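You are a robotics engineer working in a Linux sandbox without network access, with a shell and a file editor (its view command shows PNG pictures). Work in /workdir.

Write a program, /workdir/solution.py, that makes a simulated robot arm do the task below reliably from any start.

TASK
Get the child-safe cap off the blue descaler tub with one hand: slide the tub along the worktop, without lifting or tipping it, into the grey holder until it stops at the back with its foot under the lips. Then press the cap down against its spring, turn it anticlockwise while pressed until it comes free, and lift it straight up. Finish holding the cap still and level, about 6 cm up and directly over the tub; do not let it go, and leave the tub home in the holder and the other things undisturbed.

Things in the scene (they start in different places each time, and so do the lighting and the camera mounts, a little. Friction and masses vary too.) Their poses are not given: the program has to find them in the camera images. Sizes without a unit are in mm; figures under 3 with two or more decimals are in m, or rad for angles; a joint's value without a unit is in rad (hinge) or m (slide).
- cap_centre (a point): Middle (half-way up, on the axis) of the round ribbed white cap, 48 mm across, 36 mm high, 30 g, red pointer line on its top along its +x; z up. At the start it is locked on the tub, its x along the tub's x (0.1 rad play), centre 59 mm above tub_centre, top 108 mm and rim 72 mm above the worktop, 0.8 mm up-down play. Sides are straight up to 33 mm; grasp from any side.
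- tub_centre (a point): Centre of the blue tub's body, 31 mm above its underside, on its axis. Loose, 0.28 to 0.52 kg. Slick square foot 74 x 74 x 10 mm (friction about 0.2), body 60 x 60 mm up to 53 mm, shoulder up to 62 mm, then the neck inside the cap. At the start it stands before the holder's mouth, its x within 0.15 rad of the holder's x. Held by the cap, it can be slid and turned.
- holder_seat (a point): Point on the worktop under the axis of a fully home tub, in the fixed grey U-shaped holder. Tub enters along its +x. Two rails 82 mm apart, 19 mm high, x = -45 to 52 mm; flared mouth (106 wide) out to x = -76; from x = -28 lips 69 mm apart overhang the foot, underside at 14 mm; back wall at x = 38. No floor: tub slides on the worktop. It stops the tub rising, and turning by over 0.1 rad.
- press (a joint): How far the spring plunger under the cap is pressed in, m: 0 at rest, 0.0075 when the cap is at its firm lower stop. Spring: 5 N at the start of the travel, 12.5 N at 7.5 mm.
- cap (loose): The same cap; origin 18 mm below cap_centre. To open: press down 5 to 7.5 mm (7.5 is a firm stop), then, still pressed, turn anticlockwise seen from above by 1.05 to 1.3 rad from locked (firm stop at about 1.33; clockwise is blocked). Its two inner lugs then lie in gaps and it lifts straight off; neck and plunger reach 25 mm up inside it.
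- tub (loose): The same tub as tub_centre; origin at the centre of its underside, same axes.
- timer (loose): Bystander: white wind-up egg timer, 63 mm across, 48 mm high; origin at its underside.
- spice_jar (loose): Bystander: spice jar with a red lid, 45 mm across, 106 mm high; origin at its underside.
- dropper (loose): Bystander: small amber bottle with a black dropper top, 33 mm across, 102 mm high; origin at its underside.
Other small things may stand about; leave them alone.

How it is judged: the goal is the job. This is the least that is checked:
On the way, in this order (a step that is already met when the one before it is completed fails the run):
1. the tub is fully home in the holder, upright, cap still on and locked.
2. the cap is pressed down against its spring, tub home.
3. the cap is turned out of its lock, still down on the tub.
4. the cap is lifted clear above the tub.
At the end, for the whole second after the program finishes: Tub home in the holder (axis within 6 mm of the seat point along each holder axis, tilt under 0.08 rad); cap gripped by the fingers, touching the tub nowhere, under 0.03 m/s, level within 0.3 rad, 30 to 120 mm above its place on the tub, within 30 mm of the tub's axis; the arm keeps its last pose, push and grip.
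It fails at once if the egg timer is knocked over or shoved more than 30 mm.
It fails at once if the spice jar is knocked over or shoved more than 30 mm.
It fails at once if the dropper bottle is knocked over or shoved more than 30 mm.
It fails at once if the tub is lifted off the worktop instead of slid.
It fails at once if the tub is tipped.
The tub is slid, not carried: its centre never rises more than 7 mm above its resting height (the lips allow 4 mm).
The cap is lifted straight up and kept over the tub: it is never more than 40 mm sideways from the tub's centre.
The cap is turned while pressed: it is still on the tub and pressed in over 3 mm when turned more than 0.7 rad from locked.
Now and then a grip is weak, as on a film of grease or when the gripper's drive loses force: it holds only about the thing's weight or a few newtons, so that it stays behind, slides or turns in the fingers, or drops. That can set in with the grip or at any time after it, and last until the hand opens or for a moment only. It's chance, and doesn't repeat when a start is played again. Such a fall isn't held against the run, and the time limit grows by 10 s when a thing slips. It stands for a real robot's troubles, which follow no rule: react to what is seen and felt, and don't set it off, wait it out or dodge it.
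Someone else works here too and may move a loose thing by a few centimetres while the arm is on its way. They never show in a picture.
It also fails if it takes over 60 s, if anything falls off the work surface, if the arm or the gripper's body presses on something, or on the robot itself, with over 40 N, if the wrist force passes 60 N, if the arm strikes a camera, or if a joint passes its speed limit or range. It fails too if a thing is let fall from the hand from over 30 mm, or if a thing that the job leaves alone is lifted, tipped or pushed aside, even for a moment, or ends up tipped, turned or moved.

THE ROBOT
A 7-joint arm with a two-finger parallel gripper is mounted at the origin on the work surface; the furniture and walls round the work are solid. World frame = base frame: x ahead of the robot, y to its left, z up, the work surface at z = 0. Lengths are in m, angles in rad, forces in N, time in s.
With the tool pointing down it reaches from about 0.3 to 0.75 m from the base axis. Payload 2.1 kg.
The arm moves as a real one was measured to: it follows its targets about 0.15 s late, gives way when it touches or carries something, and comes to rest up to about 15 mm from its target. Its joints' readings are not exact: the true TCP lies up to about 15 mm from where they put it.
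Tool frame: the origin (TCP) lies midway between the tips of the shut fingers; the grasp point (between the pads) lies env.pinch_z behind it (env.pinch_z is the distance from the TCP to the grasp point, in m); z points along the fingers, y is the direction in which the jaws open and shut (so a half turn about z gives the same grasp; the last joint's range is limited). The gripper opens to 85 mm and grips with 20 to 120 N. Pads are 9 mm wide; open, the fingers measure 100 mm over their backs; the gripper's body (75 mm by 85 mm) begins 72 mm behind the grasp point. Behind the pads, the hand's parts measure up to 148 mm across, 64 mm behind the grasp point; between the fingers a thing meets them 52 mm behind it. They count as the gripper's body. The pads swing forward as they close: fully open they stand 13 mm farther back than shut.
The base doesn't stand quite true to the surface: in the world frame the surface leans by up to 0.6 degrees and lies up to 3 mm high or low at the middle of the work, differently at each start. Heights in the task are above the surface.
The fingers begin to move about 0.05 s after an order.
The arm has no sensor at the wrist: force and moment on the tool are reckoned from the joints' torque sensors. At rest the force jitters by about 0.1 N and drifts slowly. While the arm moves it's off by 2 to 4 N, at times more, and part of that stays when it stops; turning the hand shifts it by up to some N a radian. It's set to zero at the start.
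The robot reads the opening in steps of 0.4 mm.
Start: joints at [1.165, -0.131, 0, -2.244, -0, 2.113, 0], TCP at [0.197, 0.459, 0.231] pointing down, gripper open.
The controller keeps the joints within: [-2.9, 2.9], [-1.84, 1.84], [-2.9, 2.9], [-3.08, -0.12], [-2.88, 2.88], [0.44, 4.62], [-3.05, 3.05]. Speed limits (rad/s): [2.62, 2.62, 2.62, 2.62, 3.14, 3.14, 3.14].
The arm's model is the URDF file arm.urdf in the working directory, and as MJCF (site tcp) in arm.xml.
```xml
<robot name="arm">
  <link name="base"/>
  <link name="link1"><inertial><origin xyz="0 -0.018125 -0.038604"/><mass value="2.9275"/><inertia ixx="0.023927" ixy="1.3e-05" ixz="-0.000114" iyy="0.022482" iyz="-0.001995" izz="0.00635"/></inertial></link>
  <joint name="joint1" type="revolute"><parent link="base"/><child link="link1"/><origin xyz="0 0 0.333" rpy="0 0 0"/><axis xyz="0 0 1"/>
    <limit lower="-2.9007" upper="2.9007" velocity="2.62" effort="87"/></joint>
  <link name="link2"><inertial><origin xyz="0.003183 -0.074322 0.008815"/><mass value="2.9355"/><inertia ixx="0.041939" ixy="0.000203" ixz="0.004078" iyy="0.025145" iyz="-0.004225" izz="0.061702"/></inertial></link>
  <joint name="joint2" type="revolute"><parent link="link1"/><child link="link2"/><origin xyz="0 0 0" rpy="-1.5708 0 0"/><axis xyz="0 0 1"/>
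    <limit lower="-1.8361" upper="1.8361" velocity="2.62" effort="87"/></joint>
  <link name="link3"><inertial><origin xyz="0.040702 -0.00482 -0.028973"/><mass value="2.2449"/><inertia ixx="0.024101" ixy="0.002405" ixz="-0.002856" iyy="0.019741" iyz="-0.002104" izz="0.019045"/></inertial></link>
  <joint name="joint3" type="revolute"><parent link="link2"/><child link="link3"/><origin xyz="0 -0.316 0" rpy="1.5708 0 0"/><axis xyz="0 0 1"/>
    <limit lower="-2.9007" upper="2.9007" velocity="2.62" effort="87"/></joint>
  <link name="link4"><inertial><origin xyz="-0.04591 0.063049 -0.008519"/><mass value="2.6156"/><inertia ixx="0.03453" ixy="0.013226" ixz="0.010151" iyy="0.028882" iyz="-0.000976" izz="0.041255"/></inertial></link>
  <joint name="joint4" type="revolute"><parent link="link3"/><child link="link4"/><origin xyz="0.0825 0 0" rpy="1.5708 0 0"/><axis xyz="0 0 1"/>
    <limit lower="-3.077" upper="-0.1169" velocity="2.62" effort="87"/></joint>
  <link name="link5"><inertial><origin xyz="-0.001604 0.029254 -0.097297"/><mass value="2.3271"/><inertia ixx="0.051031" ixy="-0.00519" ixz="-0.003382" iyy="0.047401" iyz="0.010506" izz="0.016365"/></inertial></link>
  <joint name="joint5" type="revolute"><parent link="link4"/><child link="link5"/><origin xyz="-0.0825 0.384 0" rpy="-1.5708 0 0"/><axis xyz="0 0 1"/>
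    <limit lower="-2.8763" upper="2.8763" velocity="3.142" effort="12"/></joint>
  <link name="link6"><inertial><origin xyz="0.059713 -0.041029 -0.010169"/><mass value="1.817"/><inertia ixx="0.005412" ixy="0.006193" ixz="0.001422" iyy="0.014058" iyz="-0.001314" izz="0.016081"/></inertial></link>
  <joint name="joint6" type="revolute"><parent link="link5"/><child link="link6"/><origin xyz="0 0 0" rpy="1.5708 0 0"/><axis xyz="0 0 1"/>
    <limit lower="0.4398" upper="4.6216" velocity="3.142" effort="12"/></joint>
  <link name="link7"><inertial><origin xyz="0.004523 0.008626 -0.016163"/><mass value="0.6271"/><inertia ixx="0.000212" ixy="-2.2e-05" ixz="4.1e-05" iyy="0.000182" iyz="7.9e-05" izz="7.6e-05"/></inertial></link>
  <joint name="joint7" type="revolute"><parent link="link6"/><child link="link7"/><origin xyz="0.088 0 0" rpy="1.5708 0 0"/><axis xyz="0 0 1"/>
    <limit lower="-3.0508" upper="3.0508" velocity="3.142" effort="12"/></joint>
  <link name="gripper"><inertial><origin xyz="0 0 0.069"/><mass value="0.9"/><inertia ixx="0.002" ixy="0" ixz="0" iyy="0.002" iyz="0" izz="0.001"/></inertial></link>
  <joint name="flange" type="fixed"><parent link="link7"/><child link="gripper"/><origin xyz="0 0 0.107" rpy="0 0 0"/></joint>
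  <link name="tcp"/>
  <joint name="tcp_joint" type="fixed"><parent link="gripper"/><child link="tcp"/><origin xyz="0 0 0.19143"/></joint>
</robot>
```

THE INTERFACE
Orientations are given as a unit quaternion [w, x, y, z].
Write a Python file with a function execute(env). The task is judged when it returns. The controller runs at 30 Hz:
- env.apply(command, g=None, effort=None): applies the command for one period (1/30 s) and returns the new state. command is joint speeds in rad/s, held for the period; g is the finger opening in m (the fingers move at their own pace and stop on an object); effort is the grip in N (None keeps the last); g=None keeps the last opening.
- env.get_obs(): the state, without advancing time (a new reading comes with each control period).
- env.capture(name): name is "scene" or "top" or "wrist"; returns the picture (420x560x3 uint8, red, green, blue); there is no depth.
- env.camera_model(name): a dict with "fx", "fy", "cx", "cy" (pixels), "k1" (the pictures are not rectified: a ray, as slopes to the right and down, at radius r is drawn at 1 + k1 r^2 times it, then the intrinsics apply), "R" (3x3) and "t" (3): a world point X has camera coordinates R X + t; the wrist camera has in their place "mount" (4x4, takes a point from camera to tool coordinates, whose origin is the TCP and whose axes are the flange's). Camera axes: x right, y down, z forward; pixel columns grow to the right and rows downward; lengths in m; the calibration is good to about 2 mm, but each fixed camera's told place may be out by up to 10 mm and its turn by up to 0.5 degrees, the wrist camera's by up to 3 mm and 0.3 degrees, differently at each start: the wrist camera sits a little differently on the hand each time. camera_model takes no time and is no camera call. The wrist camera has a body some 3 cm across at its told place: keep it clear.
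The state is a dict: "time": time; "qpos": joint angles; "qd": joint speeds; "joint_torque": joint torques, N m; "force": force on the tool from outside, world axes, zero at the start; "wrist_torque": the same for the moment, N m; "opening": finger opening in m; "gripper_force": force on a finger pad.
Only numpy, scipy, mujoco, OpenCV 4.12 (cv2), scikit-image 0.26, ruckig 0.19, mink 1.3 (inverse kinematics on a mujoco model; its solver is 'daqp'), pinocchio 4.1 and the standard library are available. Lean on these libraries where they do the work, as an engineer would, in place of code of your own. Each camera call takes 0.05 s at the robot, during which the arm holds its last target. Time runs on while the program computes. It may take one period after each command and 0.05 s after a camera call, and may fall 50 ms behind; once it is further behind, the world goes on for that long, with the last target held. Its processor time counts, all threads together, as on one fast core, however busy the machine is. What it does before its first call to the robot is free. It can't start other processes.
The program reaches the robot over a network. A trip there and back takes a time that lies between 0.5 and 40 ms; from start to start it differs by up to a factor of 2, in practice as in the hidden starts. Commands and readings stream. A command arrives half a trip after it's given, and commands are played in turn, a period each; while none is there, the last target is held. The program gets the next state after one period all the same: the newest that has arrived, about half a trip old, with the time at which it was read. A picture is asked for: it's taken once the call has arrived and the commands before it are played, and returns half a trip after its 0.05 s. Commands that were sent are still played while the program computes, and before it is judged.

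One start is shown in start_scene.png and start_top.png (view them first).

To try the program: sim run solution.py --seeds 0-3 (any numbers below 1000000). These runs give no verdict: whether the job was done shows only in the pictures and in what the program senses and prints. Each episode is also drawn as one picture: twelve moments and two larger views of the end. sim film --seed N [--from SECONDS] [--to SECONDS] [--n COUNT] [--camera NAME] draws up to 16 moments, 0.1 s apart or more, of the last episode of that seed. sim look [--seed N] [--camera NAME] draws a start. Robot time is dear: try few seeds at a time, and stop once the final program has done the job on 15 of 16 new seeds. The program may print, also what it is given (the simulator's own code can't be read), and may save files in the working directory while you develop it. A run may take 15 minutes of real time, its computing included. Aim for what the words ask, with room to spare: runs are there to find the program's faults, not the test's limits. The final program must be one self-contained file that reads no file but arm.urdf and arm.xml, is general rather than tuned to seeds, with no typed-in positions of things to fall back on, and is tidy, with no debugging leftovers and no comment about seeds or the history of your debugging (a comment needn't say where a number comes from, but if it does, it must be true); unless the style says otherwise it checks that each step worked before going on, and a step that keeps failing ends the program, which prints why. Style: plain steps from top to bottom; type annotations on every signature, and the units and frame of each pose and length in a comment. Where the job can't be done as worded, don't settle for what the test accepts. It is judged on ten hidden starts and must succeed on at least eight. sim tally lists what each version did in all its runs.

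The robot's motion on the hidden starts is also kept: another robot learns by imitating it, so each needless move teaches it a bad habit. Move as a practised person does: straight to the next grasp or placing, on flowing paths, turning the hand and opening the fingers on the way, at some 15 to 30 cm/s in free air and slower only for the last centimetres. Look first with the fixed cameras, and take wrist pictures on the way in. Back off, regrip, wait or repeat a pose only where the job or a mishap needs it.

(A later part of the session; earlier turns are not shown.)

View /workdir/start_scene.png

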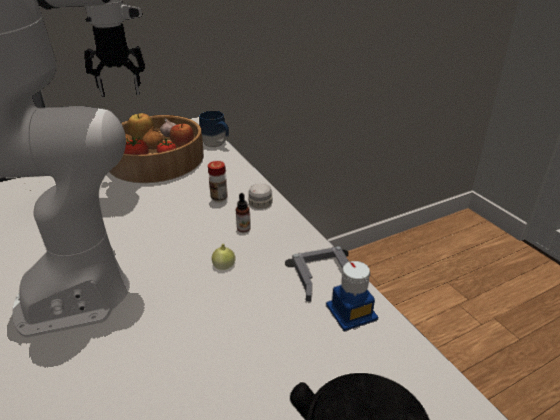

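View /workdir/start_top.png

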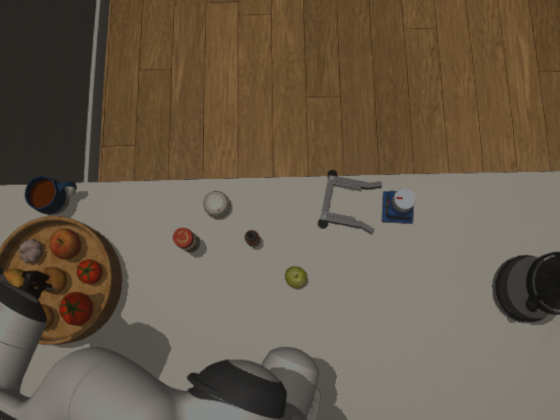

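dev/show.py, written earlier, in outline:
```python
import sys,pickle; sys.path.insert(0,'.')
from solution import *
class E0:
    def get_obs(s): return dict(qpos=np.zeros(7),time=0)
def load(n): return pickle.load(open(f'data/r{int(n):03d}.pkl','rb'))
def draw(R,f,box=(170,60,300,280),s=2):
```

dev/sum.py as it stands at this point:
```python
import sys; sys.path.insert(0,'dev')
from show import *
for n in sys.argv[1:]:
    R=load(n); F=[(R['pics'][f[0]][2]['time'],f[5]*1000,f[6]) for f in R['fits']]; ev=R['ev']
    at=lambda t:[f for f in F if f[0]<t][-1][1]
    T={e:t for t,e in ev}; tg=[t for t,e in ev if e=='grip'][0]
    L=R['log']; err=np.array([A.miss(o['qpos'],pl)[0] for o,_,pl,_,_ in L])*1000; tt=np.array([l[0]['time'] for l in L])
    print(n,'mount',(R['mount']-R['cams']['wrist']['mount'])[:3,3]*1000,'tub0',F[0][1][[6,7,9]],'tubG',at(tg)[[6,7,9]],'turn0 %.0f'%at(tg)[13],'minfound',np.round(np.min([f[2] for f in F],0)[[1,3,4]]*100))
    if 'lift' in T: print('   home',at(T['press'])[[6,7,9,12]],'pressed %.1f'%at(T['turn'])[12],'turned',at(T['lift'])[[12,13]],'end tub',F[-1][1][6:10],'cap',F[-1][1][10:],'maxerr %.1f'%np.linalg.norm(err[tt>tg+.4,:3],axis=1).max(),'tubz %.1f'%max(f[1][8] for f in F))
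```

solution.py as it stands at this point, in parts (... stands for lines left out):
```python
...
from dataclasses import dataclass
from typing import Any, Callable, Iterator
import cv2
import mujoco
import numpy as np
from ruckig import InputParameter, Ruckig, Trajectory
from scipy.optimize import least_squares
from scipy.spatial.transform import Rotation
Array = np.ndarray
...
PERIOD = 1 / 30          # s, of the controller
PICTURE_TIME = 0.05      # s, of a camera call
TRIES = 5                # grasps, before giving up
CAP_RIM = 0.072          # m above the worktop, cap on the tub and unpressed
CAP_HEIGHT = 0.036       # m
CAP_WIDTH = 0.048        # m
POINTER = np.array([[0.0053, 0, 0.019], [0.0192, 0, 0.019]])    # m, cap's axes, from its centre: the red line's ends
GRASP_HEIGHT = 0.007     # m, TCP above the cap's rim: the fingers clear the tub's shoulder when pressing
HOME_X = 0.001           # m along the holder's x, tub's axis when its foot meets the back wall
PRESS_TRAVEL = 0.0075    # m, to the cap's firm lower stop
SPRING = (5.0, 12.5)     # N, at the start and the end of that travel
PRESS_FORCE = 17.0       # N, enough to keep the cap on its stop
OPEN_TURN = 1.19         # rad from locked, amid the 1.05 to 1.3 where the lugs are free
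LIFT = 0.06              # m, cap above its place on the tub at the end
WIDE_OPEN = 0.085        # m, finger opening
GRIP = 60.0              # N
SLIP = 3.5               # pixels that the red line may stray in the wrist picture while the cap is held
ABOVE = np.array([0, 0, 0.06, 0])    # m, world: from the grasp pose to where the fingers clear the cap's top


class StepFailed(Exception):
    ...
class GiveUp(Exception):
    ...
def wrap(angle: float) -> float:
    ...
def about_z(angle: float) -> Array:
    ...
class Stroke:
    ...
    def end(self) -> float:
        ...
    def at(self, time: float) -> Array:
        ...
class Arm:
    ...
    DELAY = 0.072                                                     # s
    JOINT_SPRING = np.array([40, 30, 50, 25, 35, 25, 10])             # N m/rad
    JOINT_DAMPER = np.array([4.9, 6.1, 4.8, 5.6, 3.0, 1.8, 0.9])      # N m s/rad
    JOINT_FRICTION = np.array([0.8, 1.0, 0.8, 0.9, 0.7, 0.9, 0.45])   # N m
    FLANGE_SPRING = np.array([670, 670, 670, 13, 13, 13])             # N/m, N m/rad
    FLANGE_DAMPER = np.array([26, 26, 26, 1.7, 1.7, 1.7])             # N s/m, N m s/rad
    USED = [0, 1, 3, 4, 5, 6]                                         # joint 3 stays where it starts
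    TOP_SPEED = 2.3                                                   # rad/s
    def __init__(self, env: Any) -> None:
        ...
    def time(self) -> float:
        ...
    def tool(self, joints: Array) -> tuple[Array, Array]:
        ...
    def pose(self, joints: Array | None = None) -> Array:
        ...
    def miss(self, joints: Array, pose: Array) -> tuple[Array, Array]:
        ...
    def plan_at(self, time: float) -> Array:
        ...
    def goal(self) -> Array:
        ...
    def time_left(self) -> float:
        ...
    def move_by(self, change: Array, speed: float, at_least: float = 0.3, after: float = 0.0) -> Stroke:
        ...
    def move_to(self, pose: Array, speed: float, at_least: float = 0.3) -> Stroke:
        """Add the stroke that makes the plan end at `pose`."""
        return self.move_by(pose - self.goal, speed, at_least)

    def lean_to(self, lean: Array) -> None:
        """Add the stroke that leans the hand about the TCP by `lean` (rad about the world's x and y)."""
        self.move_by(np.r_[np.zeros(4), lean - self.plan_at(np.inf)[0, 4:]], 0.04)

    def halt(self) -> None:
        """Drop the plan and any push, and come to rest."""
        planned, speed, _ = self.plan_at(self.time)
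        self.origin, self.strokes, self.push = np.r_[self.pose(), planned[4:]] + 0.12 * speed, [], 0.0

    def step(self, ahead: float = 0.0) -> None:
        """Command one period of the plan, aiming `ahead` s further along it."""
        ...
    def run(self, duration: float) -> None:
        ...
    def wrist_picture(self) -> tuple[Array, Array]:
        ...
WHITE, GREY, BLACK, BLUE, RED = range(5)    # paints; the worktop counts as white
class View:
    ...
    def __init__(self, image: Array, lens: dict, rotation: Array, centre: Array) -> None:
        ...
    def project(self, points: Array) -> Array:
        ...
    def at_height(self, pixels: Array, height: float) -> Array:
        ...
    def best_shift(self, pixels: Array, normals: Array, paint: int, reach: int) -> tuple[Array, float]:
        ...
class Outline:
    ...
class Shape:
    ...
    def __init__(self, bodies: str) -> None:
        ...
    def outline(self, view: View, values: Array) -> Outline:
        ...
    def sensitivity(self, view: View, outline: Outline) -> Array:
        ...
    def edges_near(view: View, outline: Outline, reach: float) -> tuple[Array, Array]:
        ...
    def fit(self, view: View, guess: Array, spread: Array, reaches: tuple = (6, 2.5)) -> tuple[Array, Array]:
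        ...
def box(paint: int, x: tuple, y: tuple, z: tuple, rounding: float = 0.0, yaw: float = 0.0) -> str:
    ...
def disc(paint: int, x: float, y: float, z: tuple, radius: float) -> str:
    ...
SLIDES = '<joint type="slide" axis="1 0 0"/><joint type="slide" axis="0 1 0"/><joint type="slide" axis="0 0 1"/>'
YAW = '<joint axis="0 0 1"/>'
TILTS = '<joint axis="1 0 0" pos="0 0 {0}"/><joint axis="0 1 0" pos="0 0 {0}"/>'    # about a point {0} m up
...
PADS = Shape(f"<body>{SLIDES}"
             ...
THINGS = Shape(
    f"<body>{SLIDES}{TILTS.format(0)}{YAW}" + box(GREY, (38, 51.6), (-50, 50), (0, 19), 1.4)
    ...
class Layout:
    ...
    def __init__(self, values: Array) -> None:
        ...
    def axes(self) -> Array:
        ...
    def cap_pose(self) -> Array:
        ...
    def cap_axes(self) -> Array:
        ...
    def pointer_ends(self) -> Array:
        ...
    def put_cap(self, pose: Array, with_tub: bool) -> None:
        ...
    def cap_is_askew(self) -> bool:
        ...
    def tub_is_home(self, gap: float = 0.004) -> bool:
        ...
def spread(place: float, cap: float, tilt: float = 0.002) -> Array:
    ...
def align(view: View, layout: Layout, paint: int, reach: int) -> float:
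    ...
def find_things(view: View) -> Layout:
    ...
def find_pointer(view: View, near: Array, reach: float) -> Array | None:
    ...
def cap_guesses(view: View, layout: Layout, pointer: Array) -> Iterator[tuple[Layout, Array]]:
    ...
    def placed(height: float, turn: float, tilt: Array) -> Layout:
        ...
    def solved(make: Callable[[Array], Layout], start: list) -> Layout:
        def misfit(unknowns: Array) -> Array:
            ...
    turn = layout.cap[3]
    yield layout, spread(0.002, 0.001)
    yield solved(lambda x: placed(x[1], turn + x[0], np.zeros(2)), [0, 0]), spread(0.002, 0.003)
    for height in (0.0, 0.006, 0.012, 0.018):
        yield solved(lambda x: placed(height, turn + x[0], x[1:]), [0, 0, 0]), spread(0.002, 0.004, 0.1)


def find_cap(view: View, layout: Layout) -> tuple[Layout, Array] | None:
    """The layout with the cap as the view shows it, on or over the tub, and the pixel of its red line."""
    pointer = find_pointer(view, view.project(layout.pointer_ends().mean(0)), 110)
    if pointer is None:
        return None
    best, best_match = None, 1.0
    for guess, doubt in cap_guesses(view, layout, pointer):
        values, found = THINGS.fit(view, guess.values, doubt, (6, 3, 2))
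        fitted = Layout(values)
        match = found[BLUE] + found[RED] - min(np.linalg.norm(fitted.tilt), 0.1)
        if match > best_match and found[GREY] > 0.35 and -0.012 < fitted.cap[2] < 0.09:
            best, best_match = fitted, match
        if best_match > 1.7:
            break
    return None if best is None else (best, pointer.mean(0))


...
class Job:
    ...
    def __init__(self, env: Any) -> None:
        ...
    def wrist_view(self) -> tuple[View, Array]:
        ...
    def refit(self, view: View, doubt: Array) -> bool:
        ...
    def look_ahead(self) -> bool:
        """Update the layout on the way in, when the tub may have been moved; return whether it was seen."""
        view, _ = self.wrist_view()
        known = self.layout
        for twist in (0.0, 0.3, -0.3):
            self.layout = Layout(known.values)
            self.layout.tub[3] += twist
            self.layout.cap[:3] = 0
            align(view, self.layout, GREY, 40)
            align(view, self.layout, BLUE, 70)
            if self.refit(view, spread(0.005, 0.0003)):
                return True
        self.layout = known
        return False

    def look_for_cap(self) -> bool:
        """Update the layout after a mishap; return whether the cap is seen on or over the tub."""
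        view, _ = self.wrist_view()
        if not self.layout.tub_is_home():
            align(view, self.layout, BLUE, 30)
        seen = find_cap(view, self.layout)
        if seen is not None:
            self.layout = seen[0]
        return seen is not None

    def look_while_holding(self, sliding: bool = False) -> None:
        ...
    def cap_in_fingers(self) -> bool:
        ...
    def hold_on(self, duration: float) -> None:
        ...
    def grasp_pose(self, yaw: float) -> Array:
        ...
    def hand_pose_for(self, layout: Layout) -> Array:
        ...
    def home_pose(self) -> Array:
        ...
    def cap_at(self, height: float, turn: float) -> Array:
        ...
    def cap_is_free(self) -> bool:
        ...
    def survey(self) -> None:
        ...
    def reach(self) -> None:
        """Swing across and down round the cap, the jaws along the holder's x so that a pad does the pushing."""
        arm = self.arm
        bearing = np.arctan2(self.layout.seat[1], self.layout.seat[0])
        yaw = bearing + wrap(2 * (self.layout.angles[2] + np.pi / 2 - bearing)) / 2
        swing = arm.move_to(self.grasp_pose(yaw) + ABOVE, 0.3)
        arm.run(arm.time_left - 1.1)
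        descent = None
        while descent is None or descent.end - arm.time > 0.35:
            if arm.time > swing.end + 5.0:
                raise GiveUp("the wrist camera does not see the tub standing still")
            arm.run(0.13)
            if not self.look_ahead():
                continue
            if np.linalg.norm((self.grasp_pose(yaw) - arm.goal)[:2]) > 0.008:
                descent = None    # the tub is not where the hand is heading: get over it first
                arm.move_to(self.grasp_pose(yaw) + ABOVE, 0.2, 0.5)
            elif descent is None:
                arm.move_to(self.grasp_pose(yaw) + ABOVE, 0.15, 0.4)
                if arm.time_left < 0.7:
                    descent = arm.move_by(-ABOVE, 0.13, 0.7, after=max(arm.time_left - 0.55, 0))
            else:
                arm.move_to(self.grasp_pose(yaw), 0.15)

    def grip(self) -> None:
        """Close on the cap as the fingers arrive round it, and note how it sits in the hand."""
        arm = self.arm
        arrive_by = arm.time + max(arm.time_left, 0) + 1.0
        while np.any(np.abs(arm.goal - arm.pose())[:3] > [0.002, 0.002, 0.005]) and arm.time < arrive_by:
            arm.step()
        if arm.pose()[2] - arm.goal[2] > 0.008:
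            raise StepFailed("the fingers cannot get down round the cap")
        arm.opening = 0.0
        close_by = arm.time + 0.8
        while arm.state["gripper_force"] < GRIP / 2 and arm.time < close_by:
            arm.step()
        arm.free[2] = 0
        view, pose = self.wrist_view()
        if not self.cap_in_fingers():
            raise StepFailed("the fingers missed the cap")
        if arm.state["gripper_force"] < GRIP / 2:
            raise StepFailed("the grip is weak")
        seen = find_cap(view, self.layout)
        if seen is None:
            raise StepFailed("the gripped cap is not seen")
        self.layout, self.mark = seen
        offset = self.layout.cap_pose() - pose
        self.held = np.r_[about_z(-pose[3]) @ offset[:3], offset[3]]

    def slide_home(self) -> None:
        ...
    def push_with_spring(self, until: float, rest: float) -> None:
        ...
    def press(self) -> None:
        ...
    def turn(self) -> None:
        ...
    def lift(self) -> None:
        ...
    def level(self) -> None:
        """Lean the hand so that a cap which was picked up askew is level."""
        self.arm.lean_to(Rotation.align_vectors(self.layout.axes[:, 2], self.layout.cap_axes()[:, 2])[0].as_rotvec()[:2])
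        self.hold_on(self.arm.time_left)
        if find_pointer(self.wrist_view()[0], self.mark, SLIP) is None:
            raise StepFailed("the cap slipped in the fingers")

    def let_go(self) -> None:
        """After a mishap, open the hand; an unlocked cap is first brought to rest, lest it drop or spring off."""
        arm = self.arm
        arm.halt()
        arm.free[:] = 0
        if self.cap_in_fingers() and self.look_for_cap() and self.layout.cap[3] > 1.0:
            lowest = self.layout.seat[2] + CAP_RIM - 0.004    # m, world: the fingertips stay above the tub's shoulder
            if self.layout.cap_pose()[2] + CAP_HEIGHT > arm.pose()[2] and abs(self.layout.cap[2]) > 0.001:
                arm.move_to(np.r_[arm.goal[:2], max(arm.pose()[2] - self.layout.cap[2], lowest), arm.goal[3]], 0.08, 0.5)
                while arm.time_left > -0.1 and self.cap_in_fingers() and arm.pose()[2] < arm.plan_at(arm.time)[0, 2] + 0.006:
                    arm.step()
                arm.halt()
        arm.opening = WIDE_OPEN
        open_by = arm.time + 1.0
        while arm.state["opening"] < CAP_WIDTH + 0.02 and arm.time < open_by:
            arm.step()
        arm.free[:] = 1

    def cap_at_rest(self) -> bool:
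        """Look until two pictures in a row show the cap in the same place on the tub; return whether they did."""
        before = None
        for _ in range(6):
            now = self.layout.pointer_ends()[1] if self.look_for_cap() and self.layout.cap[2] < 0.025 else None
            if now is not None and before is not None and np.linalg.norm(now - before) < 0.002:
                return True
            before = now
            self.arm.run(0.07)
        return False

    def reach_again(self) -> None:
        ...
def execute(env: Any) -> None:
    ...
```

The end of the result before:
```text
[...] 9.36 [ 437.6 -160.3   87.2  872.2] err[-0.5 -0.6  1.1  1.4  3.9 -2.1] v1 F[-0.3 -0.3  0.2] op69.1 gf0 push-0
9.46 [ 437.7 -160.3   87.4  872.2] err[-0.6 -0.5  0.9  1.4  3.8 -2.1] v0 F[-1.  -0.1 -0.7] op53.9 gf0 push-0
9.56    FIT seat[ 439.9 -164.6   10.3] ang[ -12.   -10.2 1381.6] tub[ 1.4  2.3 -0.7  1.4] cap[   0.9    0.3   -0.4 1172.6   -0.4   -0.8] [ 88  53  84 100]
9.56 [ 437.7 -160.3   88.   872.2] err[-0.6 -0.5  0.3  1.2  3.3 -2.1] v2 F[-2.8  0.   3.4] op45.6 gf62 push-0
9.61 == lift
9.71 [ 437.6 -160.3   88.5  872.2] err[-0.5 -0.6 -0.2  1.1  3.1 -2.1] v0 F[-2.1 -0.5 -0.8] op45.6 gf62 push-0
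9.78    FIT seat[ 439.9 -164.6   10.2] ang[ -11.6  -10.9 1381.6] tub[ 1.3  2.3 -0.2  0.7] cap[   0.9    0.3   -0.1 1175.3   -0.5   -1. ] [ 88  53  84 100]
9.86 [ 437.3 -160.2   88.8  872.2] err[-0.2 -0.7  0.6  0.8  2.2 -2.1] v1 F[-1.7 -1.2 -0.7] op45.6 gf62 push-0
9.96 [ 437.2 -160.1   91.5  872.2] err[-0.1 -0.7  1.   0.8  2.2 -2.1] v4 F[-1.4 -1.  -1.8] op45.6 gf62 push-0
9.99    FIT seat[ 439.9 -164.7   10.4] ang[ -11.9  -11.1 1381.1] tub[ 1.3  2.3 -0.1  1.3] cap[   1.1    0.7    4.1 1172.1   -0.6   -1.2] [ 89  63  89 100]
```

```bash
cd /workdir; cat > dev/ed.py <<'E'
s=open('solution.py').read()
def rep(a,b):
    global s
    assert s.count(a)==1,a
    s=s.replace(a,b)
rep("self.layout.cap[:3] = 0","self.layout.cap[:] = 0")
rep("self.grasp_pose(yaw) + ABOVE, 0.3)\n        arm.run(arm.time_left - 1.1)","self.grasp_pose(yaw) + ABOVE, 0.28)\n        arm.run(arm.time_left - 1.0)")
rep('''> 0.008:
                descent = None    # the tub is not where the hand is heading: get over it first
                arm.move_to(self.grasp_pose(yaw) + ABOVE, 0.2, 0.5)
''','''> 0.008:    # the tub is not where it was thought
                if descent is not None:
                    arm.halt(coast=0.03)
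                    arm.move_by((self.grasp_pose(yaw) + ABOVE - arm.goal) * [0, 0, 1, 0], 0.3, 0.2)
                    descent = None
                arm.move_to(self.grasp_pose(yaw) + ABOVE, 0.2, 0.5)
''')
rep('''    def halt(self) -> None:
        """Drop the plan and any push, and come to rest."""''','''    def halt(self, coast: float = 0.12) -> None:
        """Drop the plan and any push, and come to rest where the hand would be in `coast` s."""''')
rep("+ 0.12 * speed","+ coast * speed")
rep("def find_cap(view: View, layout: Layout) ->","def find_cap(view: View, layout: Layout, lowest: float) ->")
rep("as the view shows it, on or over the tub, and the pixel of its red line.","as the view shows it, over `lowest` m above its place; and its red line's pixel.")
rep("-0.012 < fitted.cap[2]","lowest < fitted.cap[2]")
rep("def look_for_cap(self) ->","def look_for_cap(self, lowest: float) ->")
rep('''return whether the cap is seen on or over the tub."""''','''return whether the cap is seen over `lowest` m above its place."""''')
rep("        seen = find_cap(view, self.layout)\n        if seen is not None","        seen = find_cap(view, self.layout, lowest)\n        if seen is not None")
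rep("seen = find_cap(view, self.layout)\n","seen = find_cap(view, self.layout, LOWEST_AT_REST)\n")
rep("self.look_for_cap() and self.layout.cap[3]","self.look_for_cap(LOWEST_PRESSED) and self.layout.cap[3]")
rep("self.look_for_cap() and self.layout.cap[2]","self.look_for_cap(LOWEST_AT_REST) and self.layout.cap[2]")
rep("OPEN_TURN = 1.19","LOWEST_AT_REST = -0.007  # m above its place that an unpressed cap may seem to be: half turned, its lugs hold it down\nLOWEST_PRESSED = -0.012  # m, the same for a pressed cap\nOPEN_TURN = 1.19")
rep('''        self.arm.lean_to(Rotation.align_vectors(self.layout.axes[:, 2], self.layout.cap_axes()[:, 2])[0].as_rotvec()[:2])
''','''        righting = Rotation.align_vectors(self.layout.axes[:, 2], self.layout.cap_axes()[:, 2])[0]
        self.arm.lean_to(righting.as_rotvec()[:2] * min(1.0, MOST_LEAN / righting.magnitude()))
''')
rep("WIDE_OPEN = 0.085","MOST_LEAN = 0.55         # rad of the hand from upright, within the wrist's range\nWIDE_OPEN = 0.085")
open('solution.py','w').write(s)
E
python dev/ed.py; python - <<'E'
import sys; sys.path.insert(0,'dev')
from show import *
for n in (9,3,7,17):
  q0=[l for l in load(n)['log'] if l[3][2]<-16][-1][0]['qpos']; p=A.pose(q0)+[0,0,.068,0]; Q=[]
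  for a in np.arange(0,6.28,.2):
    q=q0.copy()
    for l in np.linspace(0,.55,30):
        for _ in range(3):
            e,J=A.miss(q,np.r_[p,l*np.cos(a),l*np.sin(a)]); q[A.USED]+=np.linalg.solve(J[:,A.USED],e)
    Q.append(q)
  print(np.round(np.min(Q,0),2).tolist(),np.round(np.max(Q,0),2).tolist())
E
python dev/sum.py 10 11 12 13 15 16 17 19 20 | grep tub0; awk 'length>120{print FILENAME": "FNR": "length}' solution.py; cat solution.py
```

```text
[-0.51, -0.28, -0.0, -2.91, -1.17, 1.65, -2.37] [0.03, 0.35, -0.0, -1.86, 1.17, 3.21, -0.29]
[-0.48, -0.34, -0.0, -2.97, -1.15, 1.68, -2.62] [0.08, 0.3, -0.0, -1.93, 1.15, 3.21, -0.56]
[-0.58, -0.25, -0.0, -2.92, -1.12, 1.62, -2.25] [-0.06, 0.39, -0.0, -1.78, 1.11, 3.22, -0.24]
[-0.62, -0.25, -0.0, -2.89, -1.13, 1.62, -2.63] [-0.1, 0.39, -0.0, -1.79, 1.12, 3.21, -0.59]
solution.py: 349: 121
solution.py: 399: 122
solution.py: 525: 122
solution.py: 777: 123
solution.py: 780: 126
solution.py: 853: 121
solution.py: 854: 125
solution.py: 867: 125
"""Slide the descaler tub into its holder, then press, turn and lift off its child-safe cap.

Units are m, rad, N and s unless a comment says otherwise. "World" is the base frame as the joint
readings give it; wrist pictures are placed in it too, so the readings' offsets cancel out.
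A "pose" is [x, y, z, yaw] of the downward-pointing TCP in the world. The arm's plan has two more
entries, the hand's lean about the world's x and y, which are zero unless a cap needs levelling.
"""
from dataclasses import dataclass
from typing import Any, Callable, Iterator

import cv2
import mujoco
import numpy as np
from ruckig import InputParameter, Ruckig, Trajectory
from scipy.optimize import least_squares
from scipy.spatial.transform import Rotation

Array = np.ndarray
cv2.setNumThreads(1)

PERIOD = 1 / 30          # s, of the controller
PICTURE_TIME = 0.05      # s, of a camera call
TRIES = 5                # grasps, before giving up

CAP_RIM = 0.072          # m above the worktop, cap on the tub and unpressed
CAP_HEIGHT = 0.036       # m
CAP_WIDTH = 0.048        # m
POINTER = np.array([[0.0053, 0, 0.019], [0.0192, 0, 0.019]])    # m, cap's axes, from its centre: the red line's ends
GRASP_HEIGHT = 0.007     # m, TCP above the cap's rim: the fingers clear the tub's shoulder when pressing
HOME_X = 0.001           # m along the holder's x, tub's axis when its foot meets the back wall
PRESS_TRAVEL = 0.0075    # m, to the cap's firm lower stop
SPRING = (5.0, 12.5)     # N, at the start and the end of that travel
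PRESS_FORCE = 17.0       # N, enough to keep the cap on its stop
LOWEST_AT_REST = -0.007  # m above its place that an unpressed cap may seem to be: half turned, its lugs hold it down
LOWEST_PRESSED = -0.012  # m, the same for a pressed cap
OPEN_TURN = 1.19         # rad from locked, amid the 1.05 to 1.3 where the lugs are free
LIFT = 0.06              # m, cap above its place on the tub at the end
MOST_LEAN = 0.55         # rad of the hand from upright, within the wrist's range
WIDE_OPEN = 0.085        # m, finger opening
GRIP = 60.0              # N
SLIP = 3.5               # pixels that the red line may stray in the wrist picture while the cap is held
ABOVE = np.array([0, 0, 0.06, 0])    # m, world: from the grasp pose to where the fingers clear the cap's top


class StepFailed(Exception):
    """A step did not work, and may be tried again."""


class GiveUp(Exception):
    """The job cannot go on."""


def wrap(angle: float) -> float:
    """The same angle within half a turn of zero."""
    return (angle + np.pi) % (2 * np.pi) - np.pi


def about_z(angle: float) -> Array:
    """Rotation matrix about the z axis."""
    c, s = np.cos(angle), np.sin(angle)
    return np.array([[c, -s, 0], [s, c, 0], [0, 0, 1]])


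# ---------------------------------------------------------------- the arm

@dataclass
class Stroke:
    """A smooth rest-to-rest change of pose. Strokes add up, so overlapping ones blend."""
    change: Array           # [x, y, z (m), yaw, lean about x, lean about y (rad)], world
    start: float            # s
    progress: Trajectory    # from 0 to 1

    @property
    def end(self) -> float:
        return self.start + self.progress.duration

    def at(self, time: float) -> Array:
        """Rows: the change made so far, its speed and its acceleration."""
        return np.outer(self.progress.at_time(np.clip(time - self.start, 0, self.progress.duration)), self.change)


class Arm:
    """Follows a sum of strokes, making up for the arm's lag, springiness and joint friction."""

    # The arm's response, fitted to a recorded motion: springs and dampers at the joints and the flange.
    DELAY = 0.072                                                     # s
    JOINT_SPRING = np.array([40, 30, 50, 25, 35, 25, 10])             # N m/rad
    JOINT_DAMPER = np.array([4.9, 6.1, 4.8, 5.6, 3.0, 1.8, 0.9])      # N m s/rad
    JOINT_FRICTION = np.array([0.8, 1.0, 0.8, 0.9, 0.7, 0.9, 0.45])   # N m
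    FLANGE_SPRING = np.array([670, 670, 670, 13, 13, 13])             # N/m, N m/rad
    FLANGE_DAMPER = np.array([26, 26, 26, 1.7, 1.7, 1.7])             # N s/m, N m s/rad
    USED = [0, 1, 3, 4, 5, 6]                                         # joint 3 stays where it starts
    TOP_SPEED = 2.3                                                   # rad/s

    def __init__(self, env: Any) -> None:
        self.env = env
        self.model = mujoco.MjModel.from_xml_path("arm.xml")
        self.model.opt.gravity[:] = 0
        self.data = mujoco.MjData(self.model)
        self.state = env.get_obs()
        self.target = self.state["qpos"].copy()    # rad, the controller's joint target
        self.planned = self.target.copy()          # rad, joints on the planned path
        self.origin = np.r_[self.pose(), 0, 0]     # pose and lean to which the strokes are added
        self.strokes: list[Stroke] = []
        self.trim = np.zeros(6)                    # m and rad, world: learnt offset of the target
        self.free = np.ones(3)                     # 1 for each world axis that nothing blocks: only those are trimmed
        self.push = 0.0                            # N, to exert downwards at the TCP
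        self.opening = WIDE_OPEN                   # m, ordered

    @property
    def time(self) -> float:
        return self.state["time"]

    def tool(self, joints: Array) -> tuple[Array, Array]:
        """The TCP's position (m) and rotation matrix in the world."""
        self.data.qpos[:] = joints
        mujoco.mj_kinematics(self.model, self.data)
        return self.data.site_xpos[0].copy(), self.data.site_xmat[0].reshape(3, 3).copy()

    def pose(self, joints: Array | None = None) -> Array:
        """The pose at the given joint angles, or at the latest reading."""
        position, rotation = self.tool(self.state["qpos"] if joints is None else joints)
        return np.r_[position, np.arctan2(rotation[1, 0], rotation[0, 0])]

    def miss(self, joints: Array, pose: Array) -> tuple[Array, Array]:
        """The twist (m, rad, world) that takes the TCP at `joints` to a pose and lean; and the Jacobian."""
        position, rotation = self.tool(joints)
        mujoco.mj_comPos(self.model, self.data)
        jacobian = np.zeros((6, 7))
        mujoco.mj_jacSite(self.model, self.data, jacobian[:3], jacobian[3:], 0)
        upright = Rotation.from_matrix(about_z(pose[3]) @ np.diag([1, -1, -1]) @ rotation.T)
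        turn = Rotation.from_rotvec([*pose[4:], 0]) * upright
        return np.r_[pose[:3] - position, turn.as_rotvec()], jacobian

    def plan_at(self, time: float) -> Array:
        """Rows: the planned pose and lean, their speed and their acceleration."""
        return sum((stroke.at(time) for stroke in self.strokes), np.outer([1, 0, 0], self.origin))

    @property
    def goal(self) -> Array:
        """The pose at which the plan ends."""
        return self.plan_at(np.inf)[0, :4]

    @property
    def time_left(self) -> float:
        return max((stroke.end for stroke in self.strokes), default=0.0) - self.time

    def move_by(self, change: Array, speed: float, at_least: float = 0.3, after: float = 0.0) -> Stroke:
        """Add a stroke (m, rad, world) at `speed` m/s; a rad counts as 0.08 m. It lasts `at_least` s."""
        change = np.pad(change, (0, 6 - len(change)))
        length = max(np.linalg.norm(change[:3]), 0.08 * np.linalg.norm(change[3:]), 1e-3)
        limits = InputParameter(1)
        limits.current_position, limits.target_position = [0.0], [1.0]
        limits.max_velocity = [speed / length]
        limits.max_acceleration = [3 * speed / length]
        limits.max_jerk = [min(15 * speed / length, 32 / at_least ** 3)]
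        progress = Trajectory(1)
        Ruckig(1).calculate(limits, progress)
        self.strokes.append(Stroke(change, self.time + self.DELAY + after, progress))
        return self.strokes[-1]

    def move_to(self, pose: Array, speed: float, at_least: float = 0.3) -> Stroke:
        """Add the stroke that makes the plan end at `pose`."""
        return self.move_by(pose - self.goal, speed, at_least)

    def lean_to(self, lean: Array) -> None:
        """Add the stroke that leans the hand about the TCP by `lean` (rad about the world's x and y)."""
        self.move_by(np.r_[np.zeros(4), lean - self.plan_at(np.inf)[0, 4:]], 0.04)

    def halt(self, coast: float = 0.12) -> None:
        """Drop the plan and any push, and come to rest where the hand would be in `coast` s."""
        planned, speed, _ = self.plan_at(self.time)
        self.origin, self.strokes, self.push = np.r_[self.pose(), planned[4:]] + coast * speed, [], 0.0

    def step(self, ahead: float = 0.0) -> None:
        """Command one period of the plan, aiming `ahead` s further along it."""
        error, _ = self.miss(self.state["qpos"], self.plan_at(self.time)[0])
        pose, speed, acceleration = self.plan_at(self.time + PERIOD + self.DELAY + ahead)
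        inverse = np.zeros((7, 6))
        for _ in range(3):
            rest, jacobian = self.miss(self.planned, pose)
            inverse[self.USED] = np.linalg.inv(jacobian[:, self.USED])
            self.planned += inverse @ rest

        flange = np.zeros((6, 7))
        mujoco.mj_jacBody(self.model, self.data, flange[:3], flange[3:], self.model.body("gripper").id)
        spring = np.diag(self.JOINT_SPRING) + flange.T * self.FLANGE_SPRING @ flange
        damper = np.diag(self.JOINT_DAMPER) + flange.T * self.FLANGE_DAMPER @ flange
        as_twist = [0, 1, 2, 4, 5, 3]
        self.data.qvel[:], self.data.qacc[:] = inverse @ speed[as_twist], inverse @ acceleration[as_twist]
        mujoco.mj_inverse(self.model, self.data)
        heading = self.data.qvel + 4.0 * inverse @ error
        torque = (self.data.qfrc_inverse + damper @ self.data.qvel - jacobian[2] * self.push
                  + 0.85 * self.JOINT_FRICTION * np.tanh(heading / 0.02))

        learning = np.r_[2.0 * self.free, [1.5] * 3]    # 1/s
        self.trim = np.clip(self.trim + PERIOD * learning * np.clip(error, -0.004, 0.004), -0.02, 0.02)
        wanted = self.planned + np.linalg.solve(spring, torque) + inverse @ (self.trim + 0.3 * error)
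        command = (wanted - self.target) / PERIOD
        command /= max(1.0, np.abs(command).max() / self.TOP_SPEED)
        self.target += command * PERIOD
        self.state = self.env.apply(command, g=self.opening, effort=GRIP)

    def run(self, duration: float) -> None:
        """Follow the plan for `duration` s."""
        until = self.time + duration
        while self.time < until - PERIOD / 2:
            self.step()

    def wrist_picture(self) -> tuple[Array, Array]:
        """A wrist picture taken without breaking stride, and the joint angles at its moment."""
        self.step(ahead=PICTURE_TIME / 2)
        before = self.state
        image = self.env.capture("wrist")
        self.state = self.env.get_obs()
        return image, before["qpos"] + before["qd"] * max(self.time - PICTURE_TIME - before["time"], 0)


# ---------------------------------------------------------------- seeing

WHITE, GREY, BLACK, BLUE, RED = range(5)    # paints; the worktop counts as white


class View:
    """A picture with the camera's rotation and centre (m) in the frame of the things it shows."""

    def __init__(self, image: Array, lens: dict, rotation: Array, centre: Array) -> None:
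        self.rotation, self.centre, self.k1 = rotation, centre, lens["k1"]
        self.focal, self.middle = np.array([lens["fx"], lens["fy"]]), np.array([lens["cx"], lens["cy"]])
        self.size = np.array(image.shape[1::-1])
        r, g, b = cv2.split(image.astype(np.float32))
        self.dark = -(r + g + b + 45)
        self.blue = np.maximum(b - r, 0) / 25
        self.red = np.maximum(r - g, 0) / 50
        self.pure_red = np.minimum(r - g, r - 2 * g + b)    # near zero for wood and yellow
        black = cv2.blur(self.dark - 100 * self.blue, (3, 3)) > -115
        self.hand = cv2.dilate(black.astype(np.uint8), np.ones((7, 7), np.uint8))

    def project(self, points: Array) -> Array:
        """Pixels of points (m)."""
        local = (points - self.centre) @ self.rotation
        slope = local[..., :2] / local[..., 2:]
        return slope * (1 + self.k1 * (slope ** 2).sum(-1, keepdims=True)) * self.focal + self.middle

    def at_height(self, pixels: Array, height: float) -> Array:
        """The points (m) at z = `height` that are seen at `pixels`."""
        drawn = slope = (np.atleast_2d(pixels) - self.middle) / self.focal
        for _ in range(4):
            slope = drawn / (1 + self.k1 * (slope ** 2).sum(-1, keepdims=True))
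        rays = np.c_[slope, np.ones(len(slope))] @ self.rotation.T
        return self.centre + rays * (height - self.centre[2]) / rays[:, 2:]

    def best_shift(self, pixels: Array, normals: Array, paint: int, reach: int) -> tuple[Array, float]:
        """The shift (pixels, up to `reach`) that lays an outline on edges of its paint, and the match, 0 to 1."""
        corner = np.floor(pixels.min(0)).astype(int)
        cells = np.round(pixels - corner).astype(int)
        template = np.zeros((*(cells.max(0)[::-1] + 1), 2), np.float32)
        template[cells[:, 1], cells[:, 0]] = normals
        size = np.array(template.shape[1::-1]) + 2 * reach
        patch = cv2.getRectSubPix(self.blue if paint == BLUE else self.dark, size, corner - reach + (size - 1) / 2)
        patch = cv2.GaussianBlur(patch if paint == BLUE else -4 * np.log(-patch), (0, 0), 1.0)
        slope = np.dstack([cv2.Sobel(patch, -1, 1, 0), cv2.Sobel(patch, -1, 0, 1)])
        slope /= np.hypot(slope[..., :1], slope[..., 1:]) + 1.0
        _, match, _, best = cv2.minMaxLoc(cv2.matchTemplate(slope, template, cv2.TM_CCORR))
        return np.array(best, float) - reach, match / len(pixels)


@dataclass
class Outline:
    """Samples of a model's visible edges."""
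    points: Array     # m, in the model's frame
    pixels: Array
    normals: Array    # unit, in the picture, towards the stronger paint
    paints: Array
    bodies: Array     # number of the body that carries each sample


class Shape:
    """A jointed model of boxes and discs, whose joint values are fitted to the edges in a picture."""
< truncated lines 292-635 >
...ist_view()
        self.layout.put_cap(pose + np.r_[about_z(pose[3]) @ self.held[:3], self.held[3]], with_tub=sliding)
        if find_pointer(view, self.mark, SLIP) is None:
            raise StepFailed("the cap slipped in the fingers")
        if not self.refit(view, spread(0.002, 0.0005)):
            raise StepFailed("lost sight of the tub or the holder")
        self.held[3] += 0.5 * wrap(self.layout.cap_pose()[3] - pose[3] - self.held[3])

    def cap_in_fingers(self) -> bool:
        """Whether the opening fits the cap, which is wider between the pads when askew."""
        return -0.005 < self.arm.state["opening"] - CAP_WIDTH < 0.012

    def hold_on(self, duration: float) -> None:
        """Follow the plan for `duration` s, feeling that the cap stays gripped and that the hand keeps to the plan."""
        arm = self.arm
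        until = arm.time + duration
        while arm.time < until - PERIOD / 2:
            arm.step()
            astray = arm.pose() - arm.plan_at(arm.time)[0, :4]
            if not self.cap_in_fingers():
                raise StepFailed("the cap is out of the fingers")
            if arm.state["gripper_force"] < GRIP / 4:
                raise StepFailed("the grip went weak")
            if arm.push > 0 and astray[2] < -0.006:
                raise StepFailed("the fingers slid down the cap")
            if np.linalg.norm(astray[:3]) > 0.009 or abs(wrap(astray[3])) > 0.12:
                raise StepFailed("the hand is held back")

    # Poses

    def grasp_pose(self, yaw: float) -> Array:
        """The pose with the fingers round the cap."""
        return np.r_[self.layout.cap_pose()[:3] + [0, 0, GRASP_HEIGHT], yaw]

    def hand_pose_for(self, layout: Layout) -> Array:
        """The pose at which the held cap is where `layout` has it."""
        cap = layout.cap_pose()
        yaw = self.arm.goal[3] + wrap(cap[3] - self.held[3] - self.arm.goal[3])
        return np.r_[cap[:3] - about_z(yaw) @ self.held[:3], yaw]

    def home_pose(self) -> Array:
        """The pose that holds the tub square and lightly against the back wall, resting on the worktop."""
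        layout = Layout(self.layout.values)
        layout.tub[:] = [HOME_X + 0.003, 0, 0, 0]
        layout.cap[:] = [0, 0, -0.0005, layout.cap[3] if abs(layout.cap[3]) > 0.15 else 0]
        return self.hand_pose_for(layout)

    def cap_at(self, height: float, turn: float) -> Array:
        """The pose that holds the cap on the tub's axis, `height` m above its place and turned by `turn` rad."""
        layout = Layout(self.layout.values)
        layout.cap[:] = [0, 0, height, turn]
        return self.hand_pose_for(layout)

    def cap_is_free(self) -> bool:
        """Whether the cap's lugs are in the gaps, or it has been off and now perches on the neck."""
        _, _, height, turn = self.layout.cap
        perched = height > 0.005 or np.linalg.norm(self.layout.tilt) > (0.11 if turn > 0.95 else 0.25)
        return perched or abs(turn - OPEN_TURN) < 0.08

    # Steps

    def survey(self) -> None:
        """Find the things with a fixed camera, and the wrist camera's true place from the pads it sees."""
        for name in ("top", "scene", "top"):
            lens = self.env.camera_model(name)
            try:
                self.layout = find_things(View(self.env.capture(name), lens, lens["R"].T, -lens["R"].T @ lens["t"]))
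                break
            except StepFailed as trouble:
                print(f"{name} camera: {trouble}.")
        else:
            raise GiveUp("the tub and the holder were not found")
        view = View(self.arm.wrist_picture()[0], self.lens, self.mount[:3, :3], self.mount[:3, 3])
        shift, found = PADS.fit(view, np.zeros(3), np.full(3, 0.002), (10, 5, 2.5))
        if found[BLACK] > 0.5:
            self.mount[:3, 3] -= shift

    def reach(self) -> None:
        """Swing across and down round the cap, the jaws along the holder's x so that a pad does the pushing."""
        arm = self.arm
        bearing = np.arctan2(self.layout.seat[1], self.layout.seat[0])
        yaw = bearing + wrap(2 * (self.layout.angles[2] + np.pi / 2 - bearing)) / 2
        swing = arm.move_to(self.grasp_pose(yaw) + ABOVE, 0.28)
        arm.run(arm.time_left - 1.0)
        descent = None
        while descent is None or descent.end - arm.time > 0.35:
            if arm.time > swing.end + 5.0:
                raise GiveUp("the wrist camera does not see the tub standing still")
            arm.run(0.13)
            if not self.look_ahead():
                continue
            if np.linalg.norm((self.grasp_pose(yaw) - arm.goal)[:2]) > 0.008:    # the tub is not where it was thought
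                if descent is not None:
                    arm.halt(coast=0.03)
                    arm.move_by((self.grasp_pose(yaw) + ABOVE - arm.goal) * [0, 0, 1, 0], 0.3, 0.2)
                    descent = None
                arm.move_to(self.grasp_pose(yaw) + ABOVE, 0.2, 0.5)
            elif descent is None:
                arm.move_to(self.grasp_pose(yaw) + ABOVE, 0.15, 0.4)
                if arm.time_left < 0.7:
                    descent = arm.move_by(-ABOVE, 0.13, 0.7, after=max(arm.time_left - 0.55, 0))
            else:
                arm.move_to(self.grasp_pose(yaw), 0.15)

    def grip(self) -> None:
        """Close on the cap as the fingers arrive round it, and note how it sits in the hand."""
        arm = self.arm
        arrive_by = arm.time + max(arm.time_left, 0) + 1.0
        while np.any(np.abs(arm.goal - arm.pose())[:3] > [0.002, 0.002, 0.005]) and arm.time < arrive_by:
            arm.step()
        if arm.pose()[2] - arm.goal[2] > 0.008:
            raise StepFailed("the fingers cannot get down round the cap")
        arm.opening = 0.0
        close_by = arm.time + 0.8
        while arm.state["gripper_force"] < GRIP / 2 and arm.time < close_by:
            arm.step()
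        arm.free[2] = 0
        view, pose = self.wrist_view()
        if not self.cap_in_fingers():
            raise StepFailed("the fingers missed the cap")
        if arm.state["gripper_force"] < GRIP / 2:
            raise StepFailed("the grip is weak")
        seen = find_cap(view, self.layout, LOWEST_AT_REST)
        if seen is None:
            raise StepFailed("the gripped cap is not seen")
        self.layout, self.mark = seen
        offset = self.layout.cap_pose() - pose
        self.held = np.r_[about_z(-pose[3]) @ offset[:3], offset[3]]

    def slide_home(self) -> None:
        """Square the tub up to the holder's mouth while sliding it in to the back wall."""
        arm = self.arm
        change = self.home_pose() - arm.goal
        inward = np.r_[self.layout.axes[:, 0] * (self.layout.axes[:, 0] @ change[:3]), 0]
        squaring = arm.move_by(change - inward, 0.08, 0.5)
        room = max(-0.09 - self.layout.tub[0], 0)    # m that the tub may advance before it has to be square
        head_start = max(squaring.progress.duration - 0.35 - room / 0.15, 0)
        slide = arm.move_by(inward, 0.14, 0.6, after=head_start)
        while slide.end - arm.time > 0.7:
            self.hold_on(0.25)
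            self.look_while_holding(sliding=True)
            arm.move_to(self.home_pose(), 0.05, 0.35)
        self.hold_on(slide.end - arm.time - 0.25)
        arm.free[:] = 0
        self.hold_on(slide.end - arm.time - 0.05)
        for _ in range(3):
            self.look_while_holding(sliding=True)
            if self.layout.tub_is_home(gap=0.0015):
                return
            arm.move_by(np.r_[0.003 * self.layout.axes[:, 0], 0], 0.05)
            self.hold_on(arm.time_left)
        raise StepFailed("the tub stopped short of the back of the holder")

    def push_with_spring(self, until: float, rest: float) -> None:
        """Follow the plan up to the time `until`, pushing as hard as the spring will; it starts at TCP height `rest` m."""
        while self.arm.time < until:
            depth = rest - self.arm.plan_at(self.arm.time + PERIOD + Arm.DELAY)[0, 2]
            self.arm.push = np.interp(depth, [-0.001, 0.0005, PRESS_TRAVEL - 0.0005, PRESS_TRAVEL], [0, *SPRING, PRESS_FORCE])
            self.hold_on(PERIOD)

    def press(self) -> None:
        """Press the cap down to its stop."""
        arm = self.arm
        arm.free[:] = 0
        pressed = self.cap_at(-PRESS_TRAVEL, self.layout.cap[3])
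        unloaded = arm.state["force"][2]    # N, world
        self.push_with_spring(arm.move_to(pressed, 0.08, 0.55).end - 0.05, pressed[2] + PRESS_TRAVEL)
        for _ in range(3):
            self.look_while_holding()
            on_stop = arm.state["force"][2] - unloaded > SPRING[1] + 5
            if -self.layout.cap[2] > (0.0035 if on_stop else 0.006):
                return
            arm.push += 3.0
            self.hold_on(0.2)
        raise StepFailed("the cap does not go down")

    def turn(self) -> None:
        """Turn the pressed cap anticlockwise about its own axis until its lugs are in the gaps."""
        arm = self.arm
        for _ in range(3):
            stroke = arm.move_by((self.cap_at(0, OPEN_TURN) - arm.goal) * [1, 1, 0, 1], 0.11, 0.4)
            while stroke.end - arm.time > 0.6:
                self.hold_on(0.2)
                self.look_while_holding()
                arm.move_by((self.cap_at(0, OPEN_TURN) - arm.goal) * [0, 0, 0, 1], 0.11)
            self.hold_on(stroke.end - arm.time - 0.1)
            self.look_while_holding()
            if abs(self.layout.cap[3] - OPEN_TURN) < 0.06:
                break
        else:
            raise StepFailed("the cap does not turn")
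        if not self.layout.tub_is_home():
            raise StepFailed("the tub came away from the back of the holder")

    def lift(self) -> None:
        """Let the spring up, lift the cap straight off and hold it over the tub."""
        arm = self.arm
        lifted = self.cap_at(LIFT, self.layout.cap[3])
        rise = arm.move_by((lifted - arm.goal) * [1, 1, 1, 0], 0.08)
        if self.layout.cap_is_askew():    # it leaves the plunger along its own axis
            aside = 0.025 * self.layout.cap_axes()[:2, 2]    # m, world
            arm.move_by(aside, 0.08, 0.7)
            arm.move_by(-aside, 0.08, 0.5, after=rise.progress.duration - 0.5)
        while arm.push > 0:
            self.push_with_spring(arm.time + PERIOD, lifted[2] - LIFT)
        while arm.time < rise.end:
            self.hold_on(0.13)
            self.look_while_holding()
            arm.free[:] = self.layout.cap[2] > 0.02
        if abs(self.layout.cap[2] - LIFT) > 0.01 or np.linalg.norm(self.layout.cap[:2]) > 0.01:
            raise StepFailed("the cap is not where it should be, over the tub")
        if not self.layout.tub_is_home(gap=0.006):
            raise StepFailed("the tub came away from the back of the holder")

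    def level(self) -> None:
        """Lean the hand so that a cap which was picked up askew is level."""
        righting = Rotation.align_vectors(self.layout.axes[:, 2], self.layout.cap_axes()[:, 2])[0]
        self.arm.lean_to(righting.as_rotvec()[:2] * min(1.0, MOST_LEAN / righting.magnitude()))
        self.hold_on(self.arm.time_left)
        if find_pointer(self.wrist_view()[0], self.mark, SLIP) is None:
            raise StepFailed("the cap slipped in the fingers")

    def let_go(self) -> None:
        """After a mishap, open the hand; an unlocked cap is first brought to rest, lest it drop or spring off."""
        arm = self.arm
        arm.halt()
        arm.free[:] = 0
        if self.cap_in_fingers() and self.look_for_cap(LOWEST_PRESSED) and self.layout.cap[3] > 1.0:
            lowest = self.layout.seat[2] + CAP_RIM - 0.004    # m, world: the fingertips stay above the tub's shoulder
            if self.layout.cap_pose()[2] + CAP_HEIGHT > arm.pose()[2] and abs(self.layout.cap[2]) > 0.001:
                arm.move_to(np.r_[arm.goal[:2], max(arm.pose()[2] - self.layout.cap[2], lowest), arm.goal[3]], 0.08, 0.5)
                while arm.time_left > -0.1 and self.cap_in_fingers() and arm.pose()[2] < arm.plan_at(arm.time)[0, 2] + 0.006:
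                    arm.step()
                arm.halt()
        arm.opening = WIDE_OPEN
        open_by = arm.time + 1.0
        while arm.state["opening"] < CAP_WIDTH + 0.02 and arm.time < open_by:
            arm.step()
        arm.free[:] = 1

    def cap_at_rest(self) -> bool:
        """Look until two pictures in a row show the cap in the same place on the tub; return whether they did."""
        before = None
        for _ in range(6):
            now = self.layout.pointer_ends()[1] if self.look_for_cap(LOWEST_AT_REST) and self.layout.cap[2] < 0.025 else None
            if now is not None and before is not None and np.linalg.norm(now - before) < 0.002:
                return True
            before = now
            self.arm.run(0.07)
        return False

    def reach_again(self) -> None:
        """Bring the open fingers back round the cap, going over its top if it is not between them."""
        arm = self.arm
        arm.lean_to(np.zeros(2))
        for _ in range(3):
            seen = self.cap_at_rest()
            grasp = self.grasp_pose(arm.goal[3])
            if seen and abs((about_z(-grasp[3]) @ (grasp - arm.goal)[:3])[1]) < 0.012:
                arm.move_to(grasp, 0.15)
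                return
            arm.move_to(np.r_[arm.goal[:2], self.layout.seat[2] + CAP_RIM + GRASP_HEIGHT, arm.goal[3]] + ABOVE, 0.15)
            if seen:
                arm.run(arm.time_left - 0.25)
                arm.move_by((grasp - arm.goal) * [1, 1, 0, 0], 0.15)
            arm.run(arm.time_left)
        raise GiveUp("the cap is no longer upright on the tub")


def execute(env: Any) -> None:
    """Do the job; after a mishap, take the cap afresh and go on from where things stand."""
    job = Job(env)
    try:
        job.survey()
        job.reach()
        for tries_left in reversed(range(TRIES)):
            try:
                job.grip()
                if not job.layout.tub_is_home():
                    job.slide_home()
                if not job.cap_is_free():
                    job.press()
                    job.turn()
                job.lift()
                if job.layout.cap_is_askew():
                    job.level()
                print("Done: the cap is off and held over the tub.")
                return
            except StepFailed as trouble:
                print(f"Mishap: {trouble}.")
                job.let_go()
                if not tries_left:
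                    raise GiveUp(f"{trouble}, after {TRIES} grasps") from trouble
                job.reach_again()
    except GiveUp as reason:
        print(f"Stopped: {reason}.")
Traceback (most recent call last):
  File "/workdir/dev/sum.py", line 7, in <module>
    L=R['log']; err=np.array([A.miss(o['qpos'],pl)[0] for o,_,pl,_,_ in L])*1000; tt=np.array([l[0]['time'] for l in L])
                              ~~~~~~^^^^^^^^^^^^^^
  File "/workdir/solution.py", line 132, in miss
    turn = Rotation.from_rotvec([*pose[4:], 0]) * upright
           ~~~~~~~~~~~~~~~~~~~~^^^^^^^^^^^^^^^^
  File "scipy/spatial/transform/_rotation.pyx", line 1280, in scipy.spatial.transform._rotation.Rotation.from_rotvec
ValueError: Expected `rot_vec` to have shape (3,) or (N, 3), got (1,)
```

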